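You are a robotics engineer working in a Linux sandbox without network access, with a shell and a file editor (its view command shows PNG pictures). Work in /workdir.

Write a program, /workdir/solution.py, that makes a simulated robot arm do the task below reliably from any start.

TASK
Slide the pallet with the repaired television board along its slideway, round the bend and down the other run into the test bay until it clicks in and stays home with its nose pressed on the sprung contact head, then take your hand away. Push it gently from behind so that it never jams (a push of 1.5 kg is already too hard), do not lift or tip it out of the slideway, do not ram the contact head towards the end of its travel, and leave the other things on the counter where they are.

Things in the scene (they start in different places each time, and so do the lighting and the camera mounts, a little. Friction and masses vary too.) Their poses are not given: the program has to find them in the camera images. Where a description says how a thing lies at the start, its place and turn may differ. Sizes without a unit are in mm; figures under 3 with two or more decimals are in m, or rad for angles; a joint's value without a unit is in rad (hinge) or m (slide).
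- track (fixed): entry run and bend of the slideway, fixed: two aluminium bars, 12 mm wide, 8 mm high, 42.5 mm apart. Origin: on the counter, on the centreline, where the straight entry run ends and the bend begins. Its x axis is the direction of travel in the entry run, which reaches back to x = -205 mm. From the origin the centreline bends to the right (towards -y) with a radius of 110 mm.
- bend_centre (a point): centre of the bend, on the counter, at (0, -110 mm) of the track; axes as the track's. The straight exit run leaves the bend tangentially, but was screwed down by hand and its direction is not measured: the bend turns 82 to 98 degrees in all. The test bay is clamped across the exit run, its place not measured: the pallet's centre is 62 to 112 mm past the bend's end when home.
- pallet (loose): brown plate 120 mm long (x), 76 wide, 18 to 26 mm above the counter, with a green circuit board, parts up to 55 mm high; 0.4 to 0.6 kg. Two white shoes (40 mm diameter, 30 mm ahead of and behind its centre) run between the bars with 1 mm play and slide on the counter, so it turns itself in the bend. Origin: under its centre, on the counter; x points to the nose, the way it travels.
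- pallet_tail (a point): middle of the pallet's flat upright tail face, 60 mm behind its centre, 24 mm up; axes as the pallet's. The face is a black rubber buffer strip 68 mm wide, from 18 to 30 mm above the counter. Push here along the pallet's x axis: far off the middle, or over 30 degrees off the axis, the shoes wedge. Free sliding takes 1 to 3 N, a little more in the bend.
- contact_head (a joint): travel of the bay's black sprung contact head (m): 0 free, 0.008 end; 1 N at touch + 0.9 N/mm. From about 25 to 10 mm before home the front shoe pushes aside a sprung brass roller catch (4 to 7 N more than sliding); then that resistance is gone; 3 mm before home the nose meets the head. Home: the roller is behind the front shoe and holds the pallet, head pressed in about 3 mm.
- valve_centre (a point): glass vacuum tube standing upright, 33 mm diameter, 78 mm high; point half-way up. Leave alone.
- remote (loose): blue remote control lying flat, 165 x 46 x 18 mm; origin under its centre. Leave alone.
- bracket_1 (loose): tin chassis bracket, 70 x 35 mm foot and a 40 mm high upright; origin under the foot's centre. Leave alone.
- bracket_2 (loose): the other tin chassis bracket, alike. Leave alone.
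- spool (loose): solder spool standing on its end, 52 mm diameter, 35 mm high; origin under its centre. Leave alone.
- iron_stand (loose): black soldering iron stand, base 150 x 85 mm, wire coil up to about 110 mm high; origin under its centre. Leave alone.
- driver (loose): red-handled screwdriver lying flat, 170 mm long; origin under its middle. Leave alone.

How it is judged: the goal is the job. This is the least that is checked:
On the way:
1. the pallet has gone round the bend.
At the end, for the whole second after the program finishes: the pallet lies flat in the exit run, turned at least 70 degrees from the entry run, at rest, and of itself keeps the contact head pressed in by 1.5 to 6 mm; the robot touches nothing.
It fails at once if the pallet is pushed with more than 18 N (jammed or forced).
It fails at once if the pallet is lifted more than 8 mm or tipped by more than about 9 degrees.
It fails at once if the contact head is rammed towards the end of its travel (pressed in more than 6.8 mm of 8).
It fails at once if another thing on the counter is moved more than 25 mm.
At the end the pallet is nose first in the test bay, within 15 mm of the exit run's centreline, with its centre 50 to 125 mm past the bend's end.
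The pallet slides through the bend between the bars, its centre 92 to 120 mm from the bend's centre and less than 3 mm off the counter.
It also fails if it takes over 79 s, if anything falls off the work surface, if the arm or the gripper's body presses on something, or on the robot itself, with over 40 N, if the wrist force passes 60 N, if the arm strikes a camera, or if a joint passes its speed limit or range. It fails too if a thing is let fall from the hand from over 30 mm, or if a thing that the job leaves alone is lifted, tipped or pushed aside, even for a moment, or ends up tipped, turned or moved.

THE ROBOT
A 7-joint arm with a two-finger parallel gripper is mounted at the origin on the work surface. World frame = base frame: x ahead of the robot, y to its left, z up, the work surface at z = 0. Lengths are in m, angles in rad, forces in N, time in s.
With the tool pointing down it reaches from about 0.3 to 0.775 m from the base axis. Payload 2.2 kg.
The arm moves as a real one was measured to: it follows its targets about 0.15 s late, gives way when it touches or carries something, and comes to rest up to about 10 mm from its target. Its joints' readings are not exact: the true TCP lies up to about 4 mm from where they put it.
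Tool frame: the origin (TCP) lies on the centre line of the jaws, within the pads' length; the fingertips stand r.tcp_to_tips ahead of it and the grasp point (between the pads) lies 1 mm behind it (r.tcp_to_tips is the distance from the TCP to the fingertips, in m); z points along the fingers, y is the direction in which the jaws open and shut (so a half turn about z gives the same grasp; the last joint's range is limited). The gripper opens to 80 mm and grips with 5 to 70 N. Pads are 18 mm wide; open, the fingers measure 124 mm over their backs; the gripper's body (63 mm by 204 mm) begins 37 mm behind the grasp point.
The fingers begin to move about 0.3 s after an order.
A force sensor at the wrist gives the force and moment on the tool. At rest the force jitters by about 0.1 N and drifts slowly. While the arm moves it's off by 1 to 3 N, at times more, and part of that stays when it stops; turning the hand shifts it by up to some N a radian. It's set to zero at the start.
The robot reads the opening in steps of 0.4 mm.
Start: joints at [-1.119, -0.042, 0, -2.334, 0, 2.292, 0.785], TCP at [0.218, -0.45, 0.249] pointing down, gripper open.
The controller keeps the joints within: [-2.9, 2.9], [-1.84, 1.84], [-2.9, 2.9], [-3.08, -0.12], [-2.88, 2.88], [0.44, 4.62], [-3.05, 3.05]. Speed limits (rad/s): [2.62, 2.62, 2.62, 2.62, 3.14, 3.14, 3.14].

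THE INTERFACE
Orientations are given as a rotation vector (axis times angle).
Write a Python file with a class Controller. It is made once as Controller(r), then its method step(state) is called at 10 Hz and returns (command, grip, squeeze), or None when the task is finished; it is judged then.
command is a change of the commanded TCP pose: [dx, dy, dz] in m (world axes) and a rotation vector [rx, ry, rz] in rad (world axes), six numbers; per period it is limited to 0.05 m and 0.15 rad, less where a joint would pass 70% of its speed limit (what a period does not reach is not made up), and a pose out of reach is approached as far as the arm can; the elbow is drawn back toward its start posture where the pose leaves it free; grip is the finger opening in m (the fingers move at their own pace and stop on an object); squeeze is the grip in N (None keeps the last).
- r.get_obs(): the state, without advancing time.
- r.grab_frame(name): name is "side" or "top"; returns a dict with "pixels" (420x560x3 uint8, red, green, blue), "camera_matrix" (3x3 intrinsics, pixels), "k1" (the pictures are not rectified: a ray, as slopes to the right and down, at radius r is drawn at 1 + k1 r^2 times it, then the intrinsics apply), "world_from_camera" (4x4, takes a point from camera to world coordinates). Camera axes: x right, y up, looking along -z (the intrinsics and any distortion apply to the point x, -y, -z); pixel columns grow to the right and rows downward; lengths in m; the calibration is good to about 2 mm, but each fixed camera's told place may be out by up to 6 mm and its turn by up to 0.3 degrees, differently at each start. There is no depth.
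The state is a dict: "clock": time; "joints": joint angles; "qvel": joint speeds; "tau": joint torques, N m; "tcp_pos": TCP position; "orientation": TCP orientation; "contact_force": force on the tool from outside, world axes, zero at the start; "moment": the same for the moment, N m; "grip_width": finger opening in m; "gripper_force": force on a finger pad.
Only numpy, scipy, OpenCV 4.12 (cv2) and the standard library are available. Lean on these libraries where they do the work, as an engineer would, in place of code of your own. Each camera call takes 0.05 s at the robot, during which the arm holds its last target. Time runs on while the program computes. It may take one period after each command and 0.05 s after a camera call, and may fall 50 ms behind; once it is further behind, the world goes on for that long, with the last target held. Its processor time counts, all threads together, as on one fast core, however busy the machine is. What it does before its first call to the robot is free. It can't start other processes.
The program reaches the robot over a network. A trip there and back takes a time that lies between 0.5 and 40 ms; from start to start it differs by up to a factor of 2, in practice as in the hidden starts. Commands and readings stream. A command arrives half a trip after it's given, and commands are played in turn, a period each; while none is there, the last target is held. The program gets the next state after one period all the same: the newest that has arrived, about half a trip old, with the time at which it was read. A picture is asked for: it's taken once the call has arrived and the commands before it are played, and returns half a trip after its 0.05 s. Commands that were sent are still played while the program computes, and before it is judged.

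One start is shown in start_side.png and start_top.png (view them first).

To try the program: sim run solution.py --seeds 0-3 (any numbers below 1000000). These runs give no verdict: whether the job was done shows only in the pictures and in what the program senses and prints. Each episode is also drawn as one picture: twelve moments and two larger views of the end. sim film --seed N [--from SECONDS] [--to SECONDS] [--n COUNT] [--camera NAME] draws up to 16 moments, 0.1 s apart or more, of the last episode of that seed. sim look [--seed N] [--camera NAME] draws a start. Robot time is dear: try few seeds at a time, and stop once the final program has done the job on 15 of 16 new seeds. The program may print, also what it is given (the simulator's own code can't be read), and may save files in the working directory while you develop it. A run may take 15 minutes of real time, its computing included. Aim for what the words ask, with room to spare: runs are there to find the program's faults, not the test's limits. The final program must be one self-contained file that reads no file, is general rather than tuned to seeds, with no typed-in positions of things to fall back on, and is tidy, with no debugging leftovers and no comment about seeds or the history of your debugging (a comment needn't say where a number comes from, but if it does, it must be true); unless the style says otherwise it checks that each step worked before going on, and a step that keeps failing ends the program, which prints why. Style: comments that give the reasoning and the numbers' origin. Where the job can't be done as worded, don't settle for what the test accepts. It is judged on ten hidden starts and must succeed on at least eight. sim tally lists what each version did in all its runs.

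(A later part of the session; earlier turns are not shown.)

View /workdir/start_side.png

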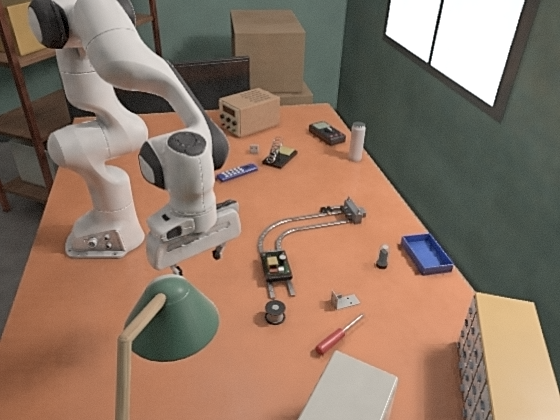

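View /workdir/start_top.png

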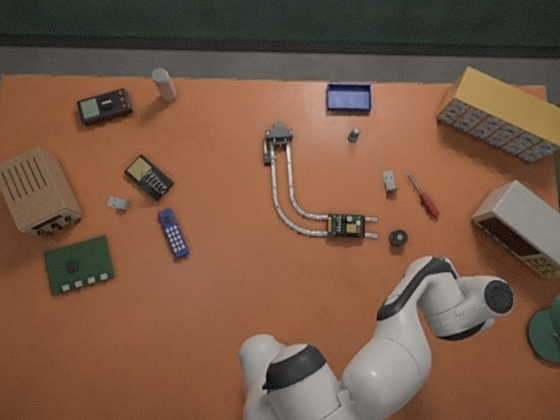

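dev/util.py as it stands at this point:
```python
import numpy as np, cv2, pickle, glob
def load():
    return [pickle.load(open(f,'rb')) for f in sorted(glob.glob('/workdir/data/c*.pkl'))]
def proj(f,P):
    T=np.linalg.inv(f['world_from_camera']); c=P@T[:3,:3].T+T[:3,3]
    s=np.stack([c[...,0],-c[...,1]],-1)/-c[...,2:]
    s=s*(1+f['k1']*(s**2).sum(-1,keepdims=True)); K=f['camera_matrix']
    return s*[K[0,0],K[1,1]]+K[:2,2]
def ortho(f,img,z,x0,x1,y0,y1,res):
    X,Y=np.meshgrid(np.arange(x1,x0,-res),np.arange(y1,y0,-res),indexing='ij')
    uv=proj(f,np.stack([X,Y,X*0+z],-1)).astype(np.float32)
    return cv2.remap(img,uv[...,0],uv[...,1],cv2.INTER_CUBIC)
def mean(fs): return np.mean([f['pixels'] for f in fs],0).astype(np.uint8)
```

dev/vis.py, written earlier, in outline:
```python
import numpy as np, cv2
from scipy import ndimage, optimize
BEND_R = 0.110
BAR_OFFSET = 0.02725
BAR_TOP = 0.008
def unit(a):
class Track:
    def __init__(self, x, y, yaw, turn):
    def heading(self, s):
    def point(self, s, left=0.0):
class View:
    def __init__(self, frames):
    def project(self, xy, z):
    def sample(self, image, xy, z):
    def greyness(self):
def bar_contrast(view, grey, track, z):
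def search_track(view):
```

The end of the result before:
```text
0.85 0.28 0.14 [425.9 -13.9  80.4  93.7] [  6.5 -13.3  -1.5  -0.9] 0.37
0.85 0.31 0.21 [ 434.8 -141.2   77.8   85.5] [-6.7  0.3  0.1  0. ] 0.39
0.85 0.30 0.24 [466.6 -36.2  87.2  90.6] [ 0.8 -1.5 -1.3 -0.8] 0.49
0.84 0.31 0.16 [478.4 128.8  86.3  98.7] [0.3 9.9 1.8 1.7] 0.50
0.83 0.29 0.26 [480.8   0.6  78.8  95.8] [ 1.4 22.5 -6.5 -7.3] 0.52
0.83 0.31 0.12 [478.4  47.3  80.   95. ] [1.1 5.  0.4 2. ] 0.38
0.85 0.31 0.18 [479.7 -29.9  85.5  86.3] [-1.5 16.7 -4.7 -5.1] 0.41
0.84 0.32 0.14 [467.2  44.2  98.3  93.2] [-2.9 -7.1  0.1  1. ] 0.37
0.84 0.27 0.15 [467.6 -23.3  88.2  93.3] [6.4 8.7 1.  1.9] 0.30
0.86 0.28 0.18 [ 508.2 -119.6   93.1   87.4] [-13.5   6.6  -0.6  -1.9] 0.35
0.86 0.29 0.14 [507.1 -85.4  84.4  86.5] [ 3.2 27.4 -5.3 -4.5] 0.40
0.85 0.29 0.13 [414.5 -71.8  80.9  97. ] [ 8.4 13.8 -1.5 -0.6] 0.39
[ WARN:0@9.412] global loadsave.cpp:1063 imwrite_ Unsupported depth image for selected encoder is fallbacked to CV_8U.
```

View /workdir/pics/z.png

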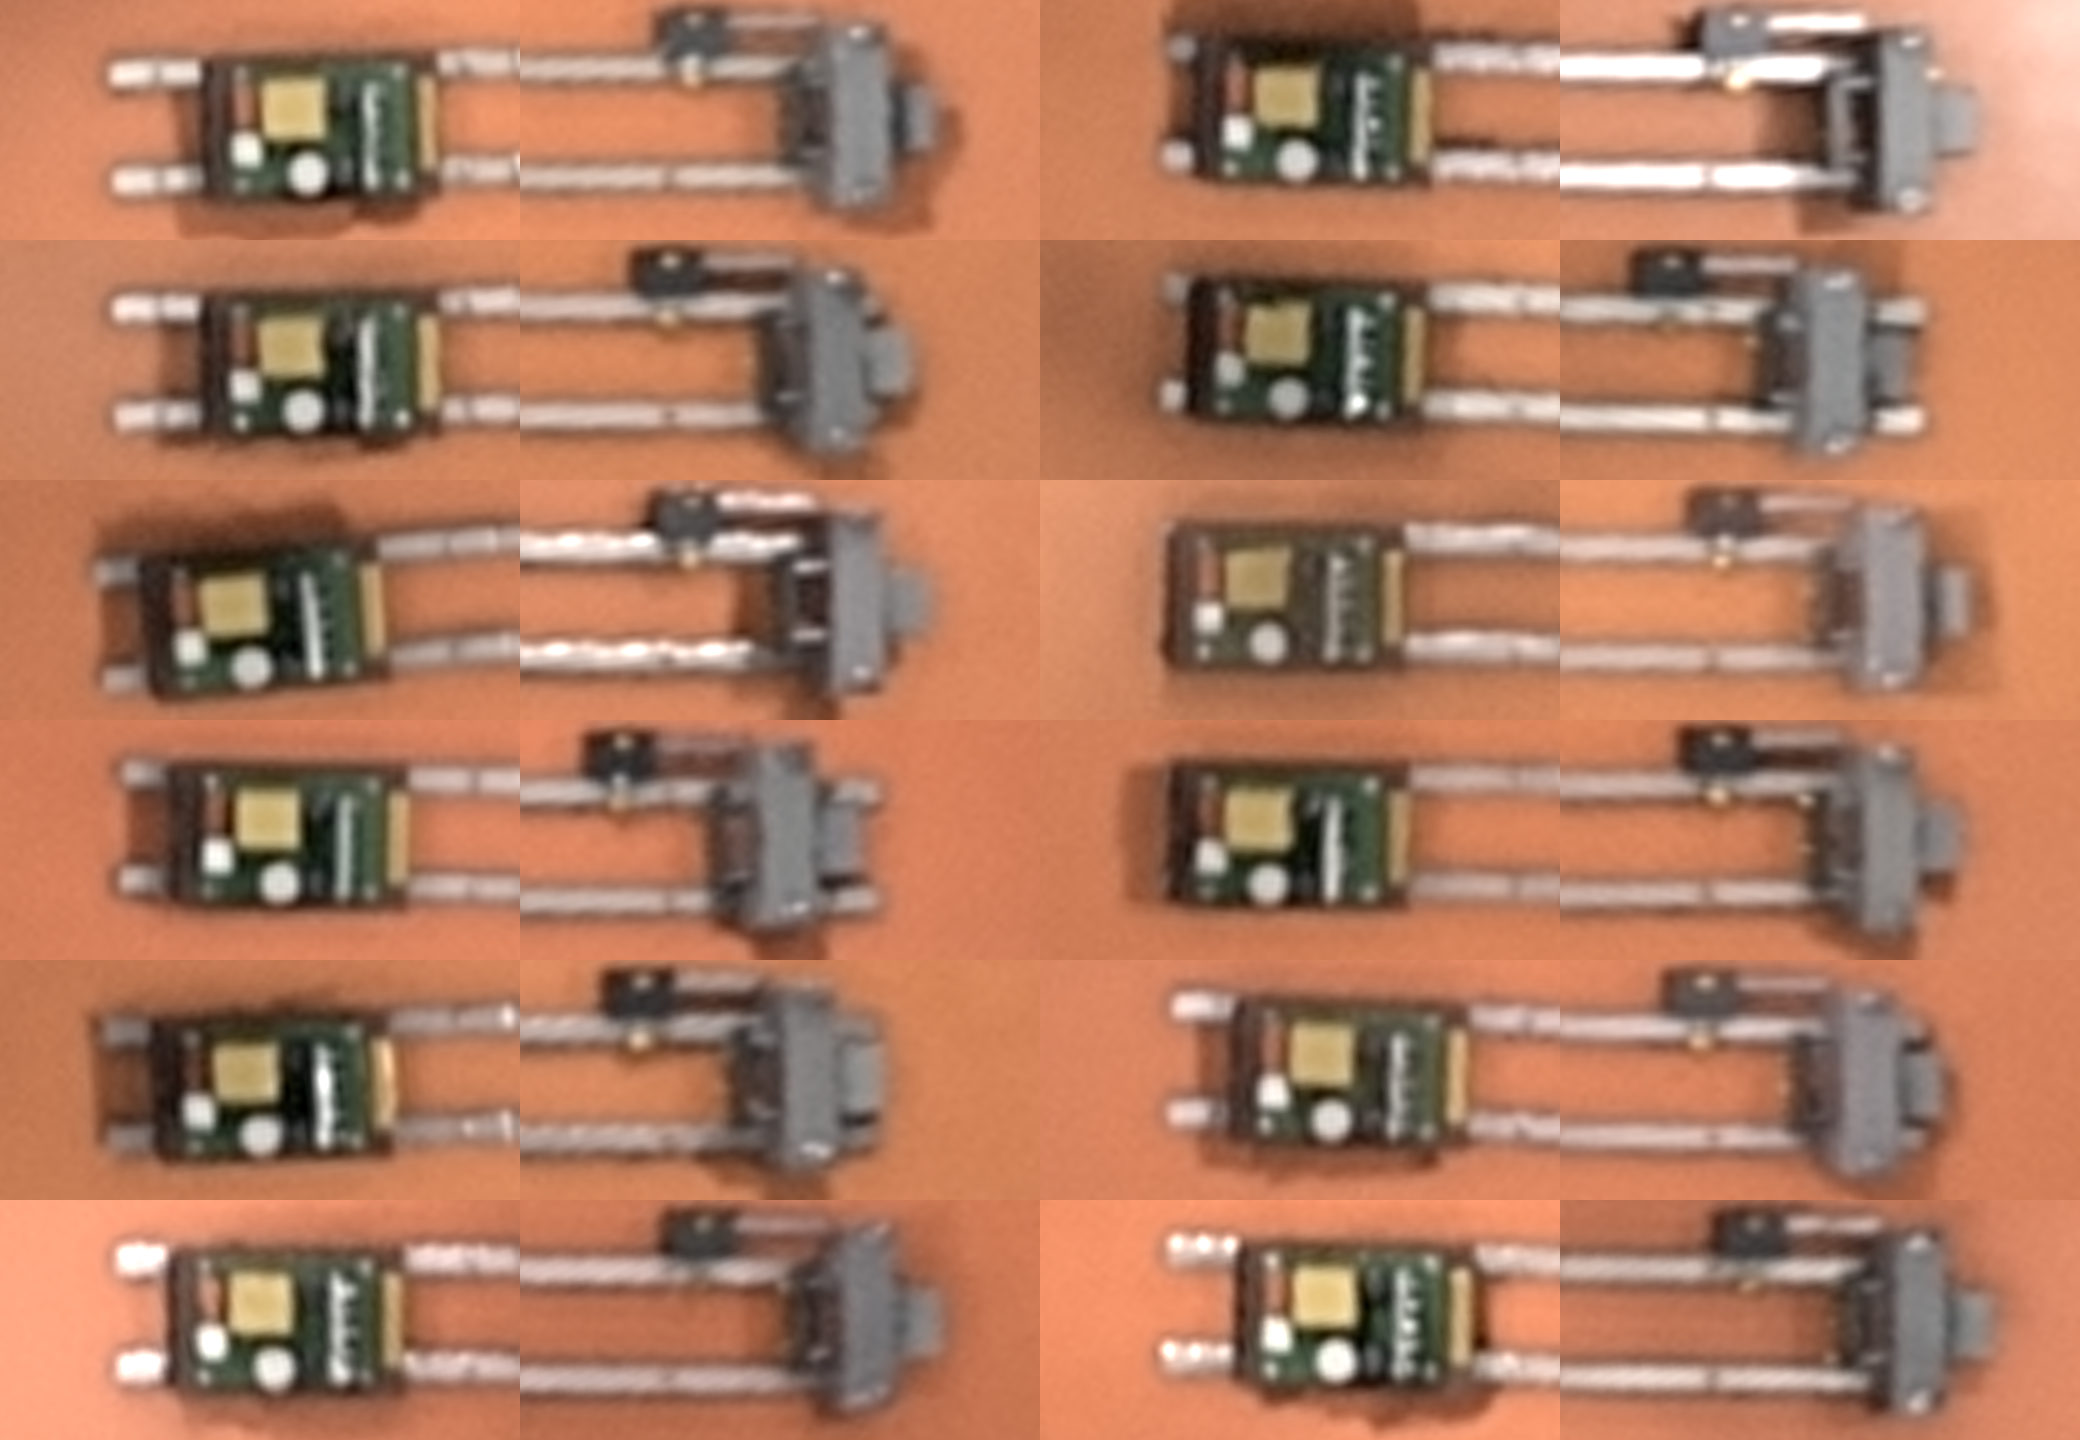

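```bash
cd /workdir/dev; cat >> vis.py <<'E'

def pallet_pose(track, s):
    """centre and heading when the rear shoe is at s - 0.03"""
    rear = track.point(s - 0.03)
    ahead = optimize.brentq(lambda a: np.linalg.norm(track.point(a) - rear) - 0.06, s + 0.029, s + 0.035)
    axis = (track.point(ahead) - rear) / 0.06
    return rear + 0.03 * axis, axis

def pallet_contrast(view, logred, track, s):
    c, u = pallet_pose(track, s)
    n = np.array([-u[1], u[0]])
    a, b = np.linspace(-0.055, 0.055, 24), np.linspace(-0.033, 0.033, 14)
    def rim(d):
        pts = [np.stack([a, np.full_like(a, k * (0.038 + d))], -1) for k in (-1, 1)]
        pts += [np.stack([np.full_like(b, k * (0.060 + d)), b], -1) for k in (-1, 1)]
        return view.sample(logred, c + np.concatenate(pts) @ np.array([u, n]), 0.024)
    return np.mean(rim(0.003) - rim(-0.003))

def bars(view, grey, track, s):
    across = np.array([-0.013, -0.003, 0, 0.003, 0.013])
    left = np.array([-BAR_OFFSET, BAR_OFFSET])[:, None] + across
    g = view.sample(grey, track.point(s[:, None, None], left), .007)
    return np.mean(g @ np.array([-1/2, 1/3, 1/3, 1/3, -1/2]))

def refine2(view, p):
    grey = view.greyness(); red = np.sqrt(view.rgb[..., 0] / 255)
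    tr = Track(*p)
    s0 = max(np.arange(-0.2, 0.0, 0.003), key=lambda s: pallet_contrast(view, red, tr, s))
    p = np.append(p, s0)
    ss = np.concatenate([np.arange(-0.2, s0 - 0.07, 0.003), np.arange(s0 + 0.07, 0.27, 0.003)])
    scale = np.array([0.004, 0.004, 0.04, 0.04, 0.004])
    def f(q):
        v = p + q * scale; t = Track(*v[:4])
        return -bars(view, grey, t, ss) - 0.5*pallet_contrast(view, red, t, v[4])
    q=np.zeros(5)
    for _ in range(2):
      q = optimize.minimize(f, q, method="Nelder-Mead", options=dict(initial_simplex=q+np.vstack([np.zeros(5), np.eye(5)]), xatol=0.02, fatol=1e-5)).x
    v = p + q * scale; t = Track(*v[:4])
    return v, bars(view, grey, t, ss), pallet_contrast(view, red, t, v[4])

def head(view, track):
    s = track.bend_end + np.arange(0.10, 0.19, 0.0005)
    g = view.sample(view.greyness(), track.point(s[:, None], np.linspace(-0.012, 0.012, 9)), 0.02).mean(1)
    r = view.sample(view.rgb[...,0], track.point(s[:, None], np.linspace(-0.012, 0.012, 9)), 0.02).mean(1)
    return s, g, r
E
cat > v2.py <<'E'
from util import *; from vis import *; import time
D=load(); ims=[]
np.set_printoptions(precision=1,suppress=True)
for d in D:
    t=time.process_time()
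    T,S=View(d['top']),View(d['side'])
    sc,p=search_track(T); p1,c1=refine(T,p,.007,[0]); v,b,c=refine2(T,p1)
    k=np.array([1e3,1e3,57.3,57.3,1e3])
    tr=Track(*v[:4]); s,g,r=head(T,tr)
    print('%.2f %.2f %.2f'%(sc,b,c),v*k,'%.2f'%(time.process_time()-t))
    a,b=np.meshgrid(np.arange(-.26,0.0,.0005),np.arange(.06,-.06,-.0005))
    row=[]
    for V,tr in((T,tr),):
      for aa,z in((a,.024),(a+.26+tr.bend_end+.0,.02)):
        uv=V.project(tr.point(aa,b),z).astype(np.float32)
        row.append(cv2.remap(V.rgb,uv[...,0],uv[...,1],cv2.INTER_CUBIC))
    x=int((v[4]+.26)/.0005); cv2.rectangle(row[0],(x-120,120-76),(x+120,120+76),(0,255,255))
    for y,col in((240-g*200,(0,255,255)),(240-r,(255,255,0))):
        cv2.polylines(row[1],[np.stack([(s-tr.bend_end)/.0005,y],-1).astype(np.int32)],False,col)
    ims.append(np.hstack(row))
cv2.imwrite('../pics/z.png',np.clip(np.hstack([np.vstack(ims[:6]),np.vstack(ims[6:])])[...,::-1]*1.3,0,255).astype(np.uint8))
E
python3 v2.py
```

View /workdir/pics/z.png

```text
0.85 0.26 0.09 [424.3 -18.6  82.6  95.2 -33.8] 0.68
0.85 0.31 0.13 [ 434.5 -143.4   79.    86.8  -97.8] 0.66
0.85 0.28 0.11 [ 467.   -42.9   91.1   96.4 -163. ] 1.00
0.84 0.30 0.15 [ 479.   130.9   85.4   97.9 -126.7] 0.74
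0.83 0.27 0.14 [ 480.4   -1.9   80.1   97.1 -160.4] 0.73
0.83 0.31 0.13 [ 478.7   47.2   80.2   95.5 -116.8] 0.65
0.85 0.32 0.11 [ 480.2  -26.6   83.9   84.4 -137.5] 0.74
0.84 0.32 0.14 [ 467.1   47.5   96.6   91.6 -129.5] 0.72
0.84 0.27 0.11 [ 467.6  -22.8   87.9   92.8 -138. ] 0.73
0.86 0.28 0.14 [ 508.  -118.5   92.4   86.4 -136.5] 0.60
0.86 0.29 0.11 [ 508.1  -81.4   82.5   84.8 -120.6] 0.61
0.85 0.29 0.12 [ 415.7  -68.9   79.4   96.2 -105.7] 0.71
```

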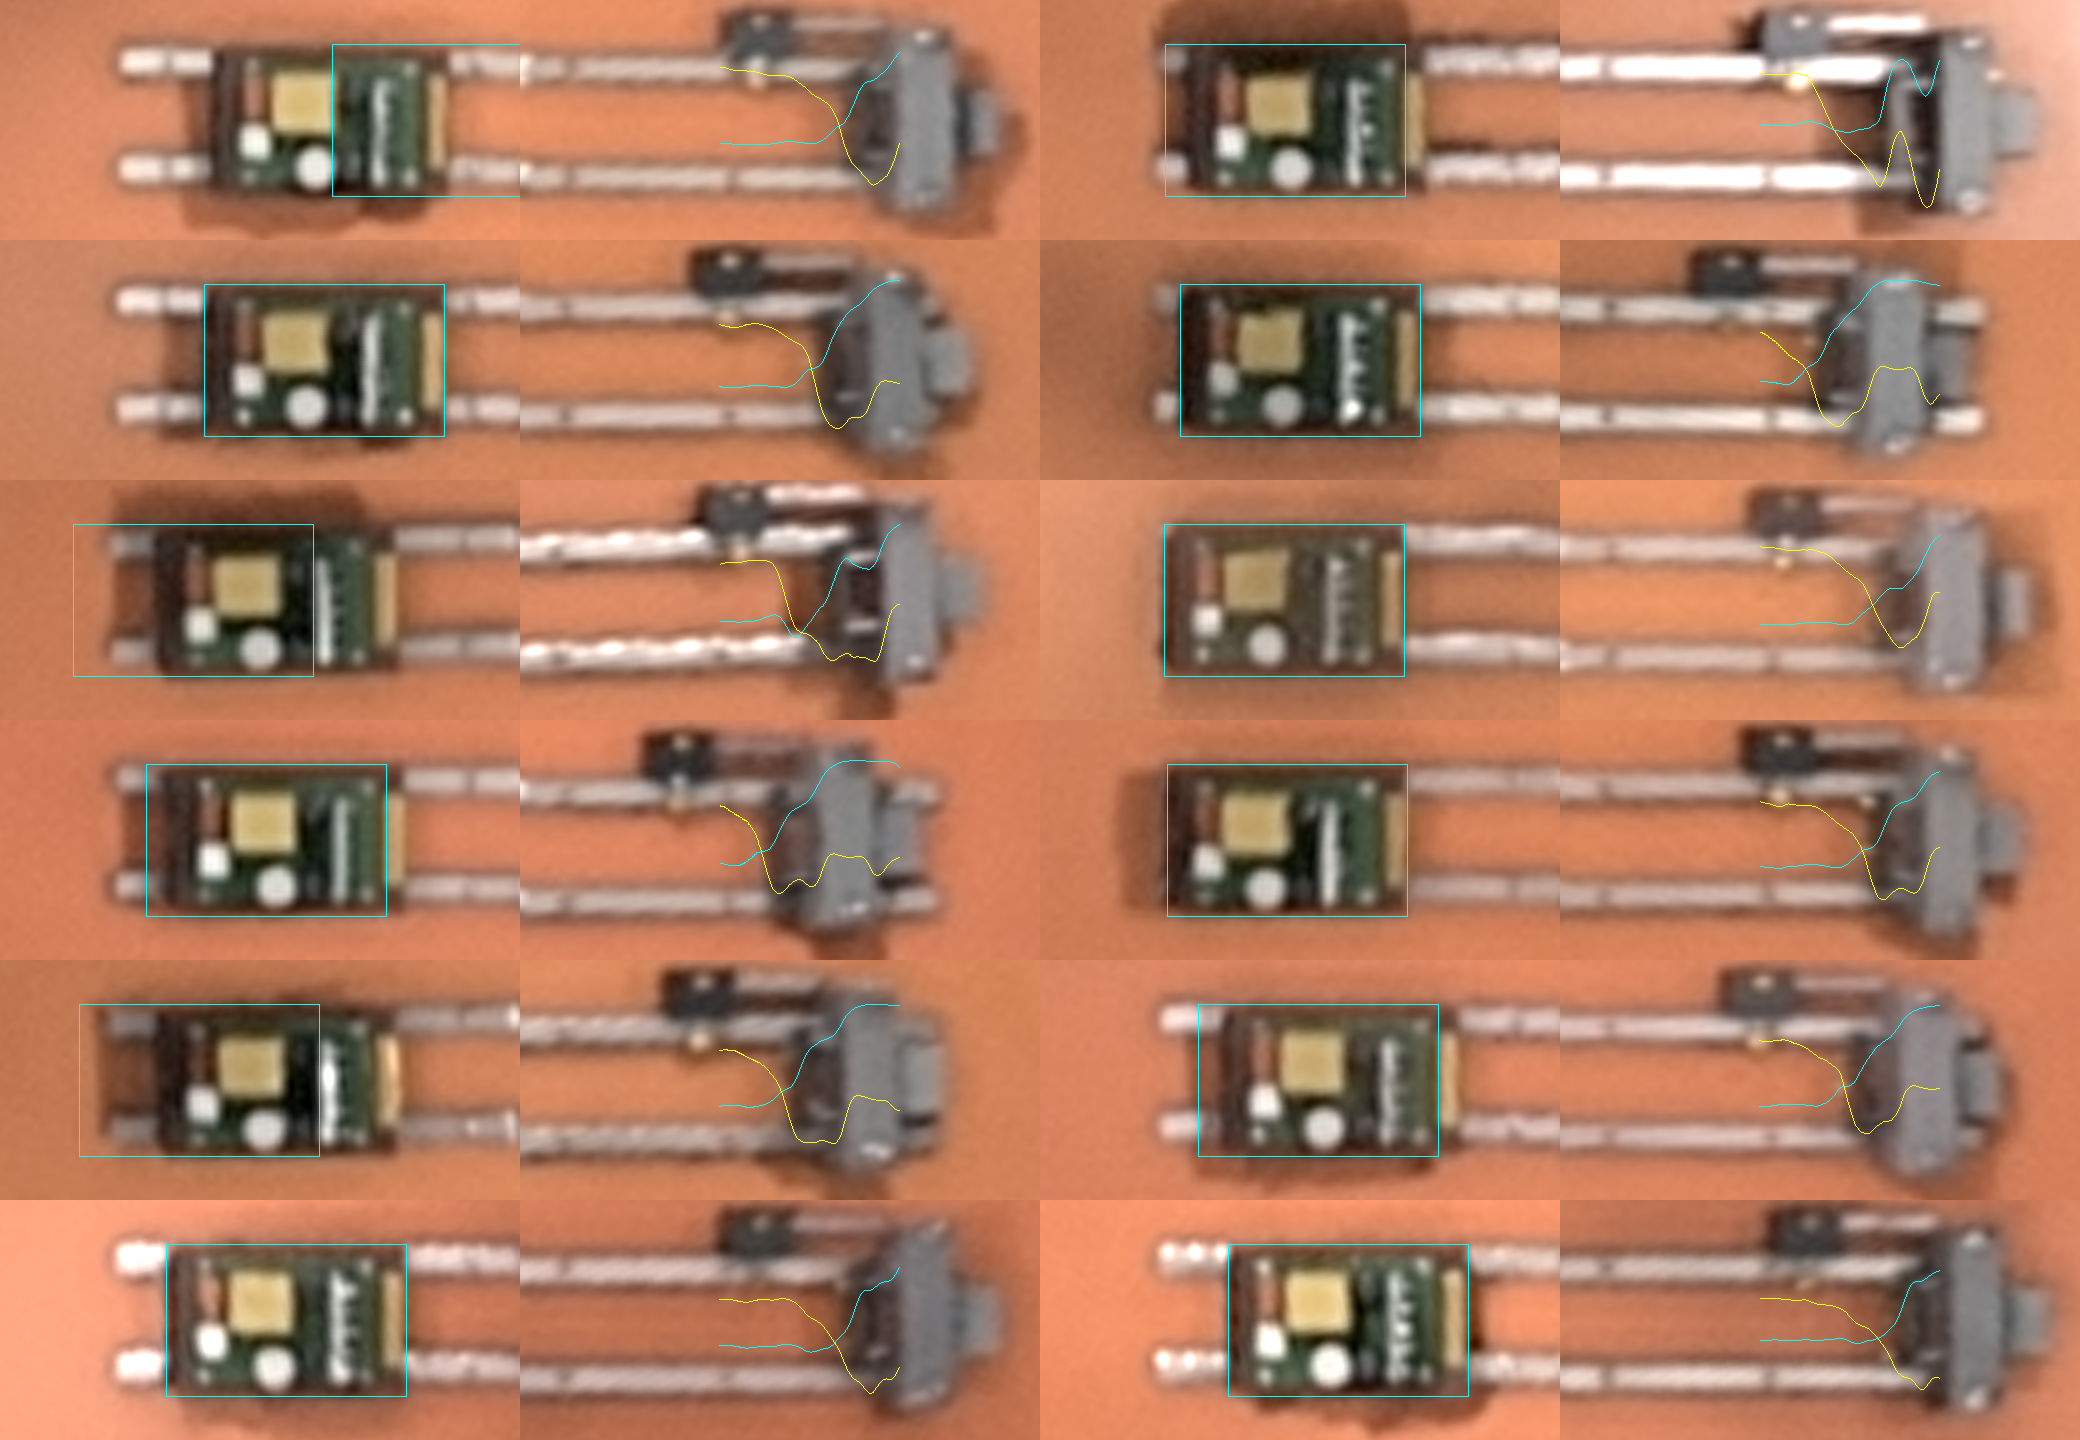

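```bash
cd /workdir/dev; cat > v3.py <<'E'
from util import *; from vis import *
D=load(); np.set_printoptions(precision=1,suppress=True)
ims=[];rows=[]
def yellow(V):
    r,g,b=np.moveaxis(V.rgb,2,0); return np.clip(np.minimum(g-b-(r-g),r-b),0,None)
for d in D:
    T=View(d['top']); sc,p=search_track(T); p,_=refine(T,p,.007,[0]); tr=Track(*p)
    Y=yellow(T); gx=np.stack(np.meshgrid(np.linspace(-.012,.012,7),np.linspace(0,.024,7)),-1).reshape(-1,2)
    s0=max(np.arange(-.2,0,.002),key=lambda s:T.sample(Y,tr.point(s-.015+gx[:,0],gx[:,1]),.05).mean())
    grey = T.greyness(); red = np.sqrt(T.rgb[..., 0] / 255); p=np.append(p,s0)
    ss = np.concatenate([np.arange(-0.2, s0 - 0.07, 0.003), np.arange(s0 + 0.07, 0.27, 0.003)])
    scale = np.array([0.004, 0.004, 0.04, 0.04, 0.002])
    def f(q):
        v = p + q * scale; t = Track(*v[:4])
        return -bars(T, grey, t, ss) - 0.3*pallet_contrast(T, red, t, v[4])
    q=np.zeros(5)
    for _ in range(2): q = optimize.minimize(f, q, method="Nelder-Mead", options=dict(initial_simplex=q+np.vstack([np.zeros(5), np.eye(5)]), xatol=0.02, fatol=1e-5)).x
    v=p+q*scale; tr=Track(*v[:4])
    a,b=np.meshgrid(np.arange(-.08,.08,.0005),np.arange(.06,-.06,-.0005))
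    pts=tr.point(v[4]+a,b); im=np.stack([T.sample(T.rgb[...,k],pts,.026) for k in range(3)],-1); ims.append(im)
    y=T.sample(Y,pts,.026); o=[]
    for m in (a<.02,a>.04):
        w=np.clip(y-0.5*y[m].max(),0,None)*m; o+=[(w*a).sum()/w.sum(),(w*b).sum()/w.sum()]
    c=tr.point(v[4]); cam=T.cal['world_from_camera'][:3,3]; sl=(c-cam[:2])/cam[2]
    print(v*[1e3,1e3,57.3,57.3,1e3],np.array(o)*1e3,(sl@unit(v[2])).round(2),(sl@unit(v[2]+np.pi/2)).round(2),y.max().round())
    rows.append(np.vstack([im,np.repeat(y[...,None]*4,3,2)]))
cv2.imwrite('../pics/z.png',np.clip(np.vstack([np.hstack(rows[:6]),np.hstack(rows[6:])])[...,::-1]*1.3,0,255).astype(np.uint8))
E
python3 v3.py
```

View /workdir/pics/z.png

```text
[425.5 -17.4  82.3  95.8 -96. ] [-11.    7.4  44.7   0.6] -0.07 -0.16 27.0
[ 434.2 -143.7   79.1   86.8  -97.5] [-13.    8.1  46.5  -0.4] -0.14 -0.17 24.0
[ 466.3  -44.6   91.5   94.8 -129.5] [-4.2  4.9 55.6 -0.4] -0.13 -0.16 25.0
[ 478.7  130.4   85.5   97.6 -106.8] [-20.    7.7  41.    0. ] 0.01 -0.18 28.0
[ 479.8   -3.    80.6   97.2 -123.8] [-9.   6.5 49.5 -0.4] -0.08 -0.18 23.0
[ 478.6   47.1   80.2   95.4 -116.7] [-10.4   6.5  44.7   1. ] -0.02 -0.18 25.0
[ 479.7  -27.4   84.1   84.5 -117.4] [-20.6   3.4  41.6  -0.9] -0.08 -0.2 22.0
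[ 467.    47.3   96.7   91.6 -129.4] [-13.3   8.   45.3   1. ] -0.09 -0.16 20.0
[ 467.6  -22.8   87.9   92.9 -138.1] [-14.6   9.4  43.9   0.1] -0.1 -0.16 16.0
[ 508.  -118.5   92.4   86.4 -136.5] [-14.9   7.5  45.5   0. ] -0.19 -0.2 23.0
[ 507.6  -82.1   82.6   84.6 -107.9] [-12.9   8.9  42.9  -1. ] -0.11 -0.19 22.0
[415.5 -68.7  79.3  96.  -98.6] [-22.    8.2  41.7   2. ] -0.09 -0.15 29.0
```

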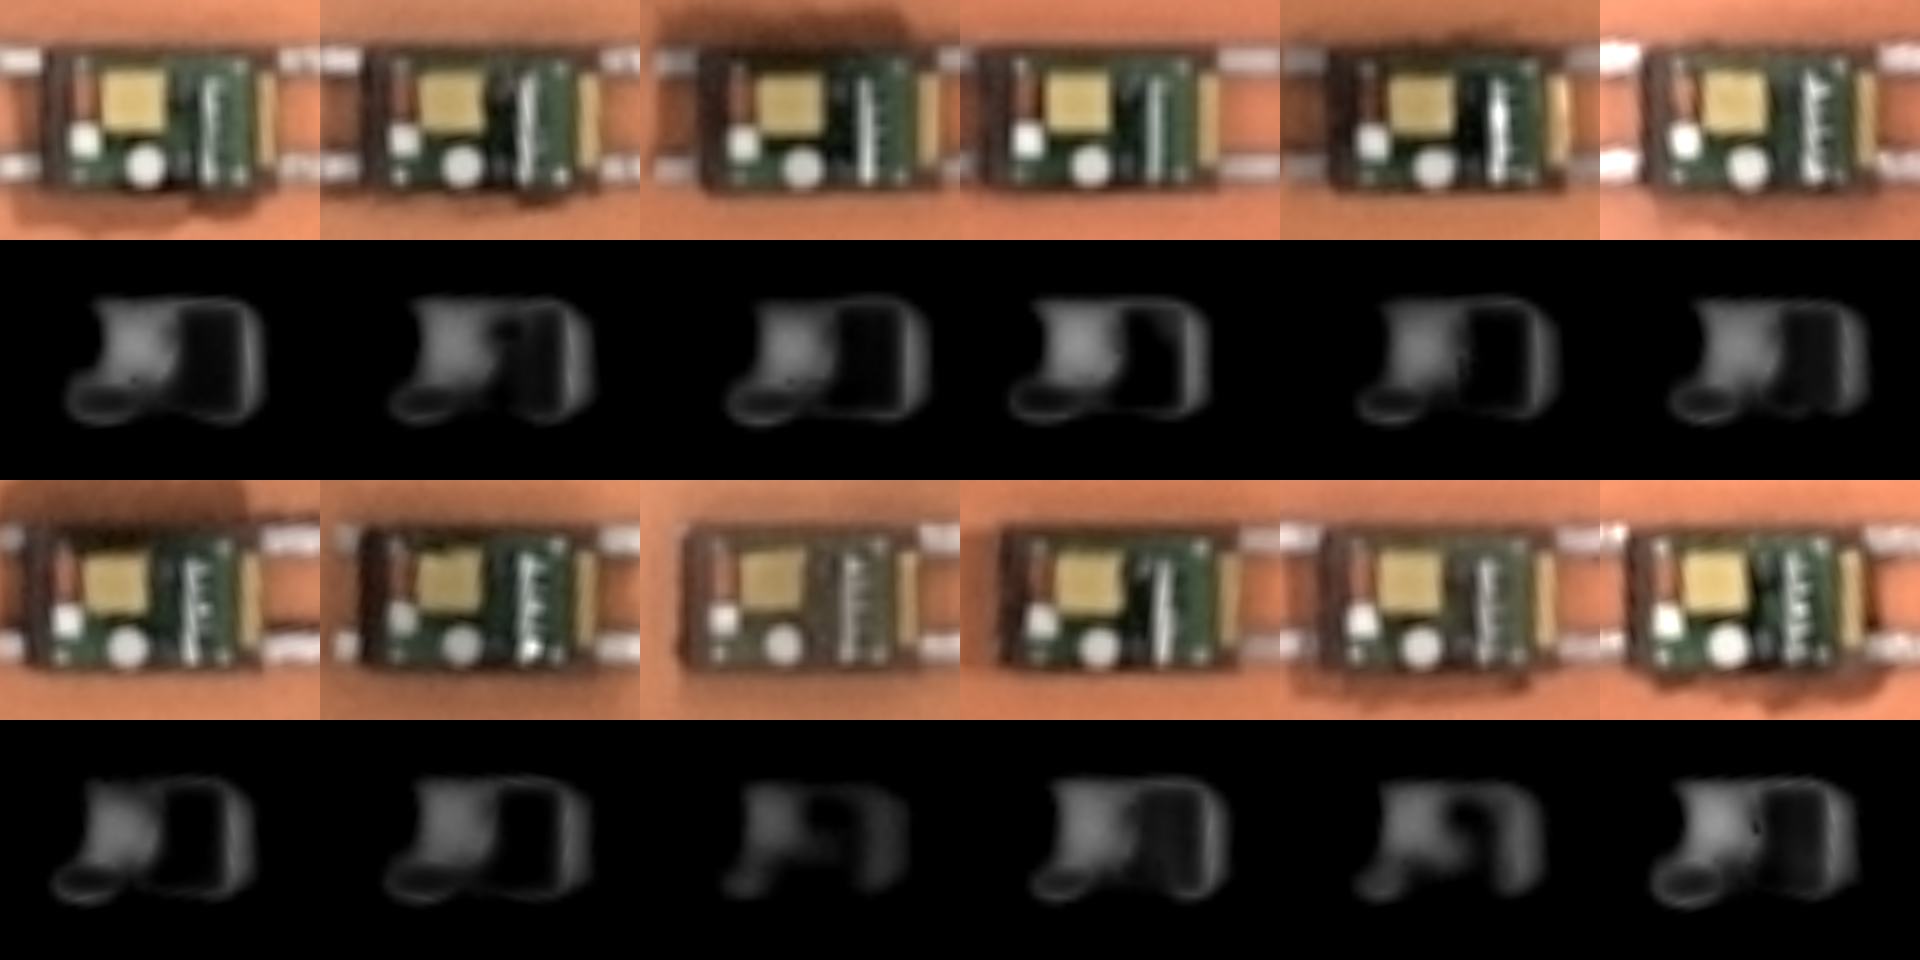

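```bash
cd /workdir/dev; cat >> vis.py <<'E'

PARTS = [(-0.011, 0.013, 0.015, 0.014, 0.050), (-0.0055, -0.0185, 0.009, 0.009, 0.052),
         (-0.037, -0.0075, 0.007, 0.007, 0.040), (0.0535, 0.0, 0.004, 0.023, 0.028)]
def _edges():
    ins, outs, z = [], [], []
    for x, y, a, b, h in PARTS:
        for n, half, t, length in (((1, 0), a, (0, 1), b), ((0, 1), b, (1, 0), a)):
            for k in (-1, 1):
                for c in np.arange(-length + 0.003, length - 0.002, 0.004):
                    p = np.array([x, y]) + k * half * np.array(n) + c * np.array(t)
                    ins.append(p - k * 0.0025 * np.array(n)); outs.append(p + k * 0.0025 * np.array(n)); z.append(h)
    return np.array([ins, outs]), np.array(z)
EDGES, EZ = _edges()
def parts(view, green, track, s):
    c, u = pallet_pose(track, s)
    g = view.sample(green, c + EDGES @ np.array([u, [-u[1], u[0]]]), EZ)
    return np.mean(g[0] - g[1])
def fit_all(T):
    sc,p=search_track(T); p,_=refine(T,p,.007,[0]); tr=Track(*p)
    grey=T.greyness(); green=np.sqrt(T.rgb[...,1]/255)
    s0=max(np.arange(-.2,0,.002),key=lambda s:parts(T,green,tr,s)); p=np.append(p,s0)
    ss = np.concatenate([np.arange(-0.2, s0 - 0.07, 0.003), np.arange(s0 + 0.07, 0.27, 0.003)])
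    scale = np.array([0.004, 0.004, 0.04, 0.04, 0.004])
    def f(q):
        v = p + q * scale; t = Track(*v[:4])
        return -bars(T, grey, t, ss) - 0.5*parts(T, green, t, v[4])
    q=np.zeros(5)
    for _ in range(2): q = optimize.minimize(f, q, method="Nelder-Mead", options=dict(initial_simplex=q+np.vstack([np.zeros(5), np.eye(5)]), xatol=0.02, fatol=1e-5)).x
    v=p+q*scale
    return v, parts(T,green,Track(*v[:4]),v[4])
E
cat > v4.py <<'E'
from util import *; from vis import *
D=load(); np.set_printoptions(precision=1,suppress=True); rows=[]
for d in D:
    T=View(d['top']); v,c=fit_all(T); tr=Track(*v[:4]); print(v*[1e3,1e3,57.3,57.3,1e3],round(c,2))
    a,b=np.meshgrid(np.arange(-.08,.08,.0005),np.arange(.06,-.06,-.0005))
    pts=tr.point(v[4]+a,b); im=np.stack([T.sample(T.rgb[...,k],pts,.026) for k in range(3)],-1)
    cv2.rectangle(im,(40,44),(280,196),(0,255,255)); rows.append(im)
cv2.imwrite('../pics/z.png',np.clip(np.vstack([np.hstack(rows[:6]),np.hstack(rows[6:])])[...,::-1]*1.3,0,255).astype(np.uint8))
E
python3 v4.py
cat > ctl1.py <<'E'

from scipy.spatial.transform import Rotation as Rot
import pickle, os
class Controller:
    def __init__(s, r):
        s.r=r; s.g=None; s.log=[]; s.tag=''; s.x={}
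    def step(s, st):
        s.st=st
        if s.g is None:
            s.cmd=st['tcp_pos'].copy(); s.rot=Rot.from_rotvec(st['orientation']); s.g=s.run()
        out=next(s.g,None)
        s.log.append(dict(st,cmd=s.cmd.copy(),tag=s.tag,**s.x))
        if out is None: pickle.dump(dict(log=s.log,v=s.v,fr=s.fr),open('/workdir/logs/%.0f.pkl'%(s.v[1]*100+1000),'wb'))
        return out
    def to(s,p,rot=None):
        d=p-s.cmd; s.cmd=np.array(p); w=np.zeros(3)
        if rot is not None: w=(rot*s.rot.inv()).as_rotvec(); s.rot=rot
        return np.r_[d,w],0.0,40.
    def move(s,p,speed,rot=None):
        p0,r0=s.cmd.copy(),s.rot; w=np.zeros(3) if rot is None else (rot*r0.inv()).as_rotvec()
        n=int(max(np.linalg.norm(p-p0)/speed,np.linalg.norm(w)/.6)*10)+2
        for k in range(1,n+1):
            a=.5-.5*np.cos(np.pi*k/n); yield s.to(p0+a*(p-p0),Rot.from_rotvec(a*w)*r0)
    def run(s):
        s.fr=[[s.r.grab_frame('top') for _ in range(4)]]
        T=View(s.fr[0]); v,c=fit_all(T); s.v=v; tr=Track(*v[:4]); print(v)
        yaw=tr.yaw-np.pi/2; rot=Rot.from_euler('xz',[np.pi,yaw])
        u0,u1=unit(tr.yaw),unit(tr.yaw-tr.turn)
        Z=0.027
        def path(a):
            c,u=pallet_pose(tr,a); return np.r_[c-.06*u-.009*u0-0.004*u1-.005*u1*np.clip(a/tr.bend_end,0,1),Z],u
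        a=v[4]-.025; p,u=path(a)
        s.tag='over'
        yield from s.move(np.r_[p[:2],.12],.15,rot)
        s.tag='down'
        yield from s.move(p+[0,0,.02],.06)
        for k in range(4): yield s.to(s.cmd)
        s.tag='settle'
        yield from s.move(p,.03)
        for k in range(15):
            yield s.to(s.cmd+(0.15*(p-s.st['tcp_pos']) if k>2 else 0))
        f0=s.st['contact_force'].copy(); off=s.cmd-p; lat=0; hist=[p]*3
        s.tag='push'; 
        hs,g,r=head(T,tr); i=np.argmax(g>g[0]+0.15); home=hs[i]-.057; print('home',home-tr.bend_end)
        while True:
            f=s.st['contact_force']-f0; n=np.array([-u[1],u[0]]); fa=-f[:2]@u; fl=f[:2]@n
            a+=0.002 if a<home-.05 else .0005
            p,u=path(a); hist.append(p)
            e=hist[-3]-s.st['tcp_pos']
            off[2]+=.1*e[2]; off[:2]+=.08*(e[:2]@n)*n*0
            s.x=dict(a=a,fa=fa,fl=fl,ref=p,u=u,home=home)
            if fa>13 or abs(f[2])>10 or a>home+.022: break
            yield s.to(p+off)
        s.tag='back'
        for k in range(20): yield s.to(s.cmd-np.r_[u,0]*.0015)
        yield from s.move(s.cmd+[-.03,0,.1],.1)
        yield from s.move(np.array([.35,-.25,.25]),.2)
        s.fr.append([s.r.grab_frame('top') for _ in range(4)])
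E
cat > plot.py <<'E'
import numpy as np, cv2
def panel(x,ys,title,W=900,H=260):
    im=np.full((H,W,3),255,np.uint8); lo=min(np.nanmin(y) for y in ys); hi=max(np.nanmax(y) for y in ys)+1e-6
    X=lambda v:(45+(v-x.min())/(np.ptp(x)+1e-9)*(W-55)); Y=lambda v:H-20-(v-lo)/(hi-lo)*(H-40)
    def ticks(a,b):
        st=10**np.floor(np.log10((b-a)/5+1e-9)); st*=[k for k in(1,2,5,10) if (b-a)/(st*k)<14][0]; return np.arange(np.ceil(a/st)*st,b,st)
    for t in ticks(lo,hi): cv2.line(im,(45,int(Y(t))),(W,int(Y(t))),(225,)*3); cv2.putText(im,'%g'%round(t,4),(2,int(Y(t))+4),0,.4,(0,0,0))
    for t in ticks(x.min(),x.max()): cv2.line(im,(int(X(t)),20),(int(X(t)),H-20),(225,)*3); cv2.putText(im,'%g'%round(t,4),(int(X(t))-8,H-5),0,.4,(0,0,0))
    for y,c in zip(ys,[(0,0,255),(0,150,0),(255,0,0),(0,0,0),(255,0,255),(0,160,255),(200,200,0),(128,128,128)]*3): cv2.polylines(im,[np.stack([X(x),Y(y)],-1).astype(np.int32)],False,c,1,16)
    cv2.putText(im,title,(50,14),0,.5,(0,0,0)); return im
E
cat > p1.py <<'E'
from plot import *; import pickle,sys
cols=[]
for f in sys.argv[1:]:
    L=pickle.load(open(f,'rb'))['log']; A=lambda k,L:np.array([l[k] for l in L])
    P=[l for l in L if 'u' in l and l['tag'] in('push','back')]; u=A('u',P); n=u[:,::-1]*[-1,1]; t=A('clock',P); e=(A('cmd',P)-A('tcp_pos',P))*1e3
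    F=A('contact_force',P); F=F-F[0]; fa=-(F[:,:2]*u).sum(1)
    m=A('a',P)>P[0]['home']-.06; x=(A('tcp_pos',P)[:,:2]@u[-1]-A('ref',P)[-1,:2]@u[-1]+P[-1]['a']-P[0]['home'])*1e3
    m&=np.arange(len(P))<len(P)-30
    cols.append(np.vstack([panel(A('clock',L),list(A('contact_force',L).T),f+' F xyz'),panel(t,[fa,(F[:,:2]*n).sum(1),F[:,2]],'along lat z'),
      panel(t[:-50],[(e[:,:2]*u).sum(1)[:-50],(e[:,:2]*n).sum(1)[:-50],e[:-50,2],A('tcp_pos',P)[:-50,2]*1e3-27],'cmd-tcp along lat z, z-27'),panel(x[m],[fa[m]],'fa vs tcp-home'),panel(t[m],[x[m]],'x vs t')]))
cv2.imwrite('/workdir/pics/p.png',np.hstack(cols))
E
mkdir -p ../logs; cat vis.py ctl1.py > t1.py; cd ..; sim run dev/t1.py --seeds 0-1; cd dev; python3 p1.py ../logs/*.pkl; ls ../pics
```

View /workdir/pics/z.png

View /workdir/pics/p.png

```text
[425.2 -17.6  82.4  95.8 -96. ] 0.21
[ 434.1 -143.6   79.    86.7  -96.9] 0.21
[ 467.5  -36.5   87.8   91.8 -157.2] 0.08
[ 478.4  130.7   85.4   97.4 -116.6] 0.22
[ 479.8   -3.2   80.8   97.5 -118.6] 0.2
[ 478.3   47.1   80.2   95.3 -117.2] 0.21
[ 480.   -26.7   83.9   84.5 -126.4] 0.2
[ 467.    47.7   96.5   91.3 -130.7] 0.19
[ 467.5  -22.2   87.7   92.5 -138.4] 0.16
[ 508.1 -118.2   92.3   86.4 -136.1] 0.18
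[ 507.5  -81.8   82.5   84.5 -109. ] 0.2
[ 415.5  -68.8   79.4   96.  -106.4] 0.23
seed 0: ran (41.75 s, 0.45 s of it while the program computed)
  peaks (forces smoothed over 0.04 s; joint_speed as a share of its limit): {'wrist_N': 13.57, 'joint_speed': 0.22}
  printed:
    [ 0.43405499 -0.14359578  1.37909462  1.51349704 -0.09685513]
    home 0.09600000000000006
seed 1: ran (45.9 s, 0.17 s of it while the program computed)
  peaks (forces smoothed over 0.04 s; joint_speed as a share of its limit): {'wrist_N': 14.37, 'joint_speed': 0.2}
  printed:
    [ 0.42523462 -0.01757771  1.43725922  1.67127476 -0.09601922]
    home 0.10600000000000004
seed 0 drawn, picture: /workdir/pics/film_14_0.png
seed 1 drawn, picture: /workdir/pics/film_14_1.png
2 run
film_14_0.png
film_14_1.png
o_side.png
o_top.png
p.png
z.png
```

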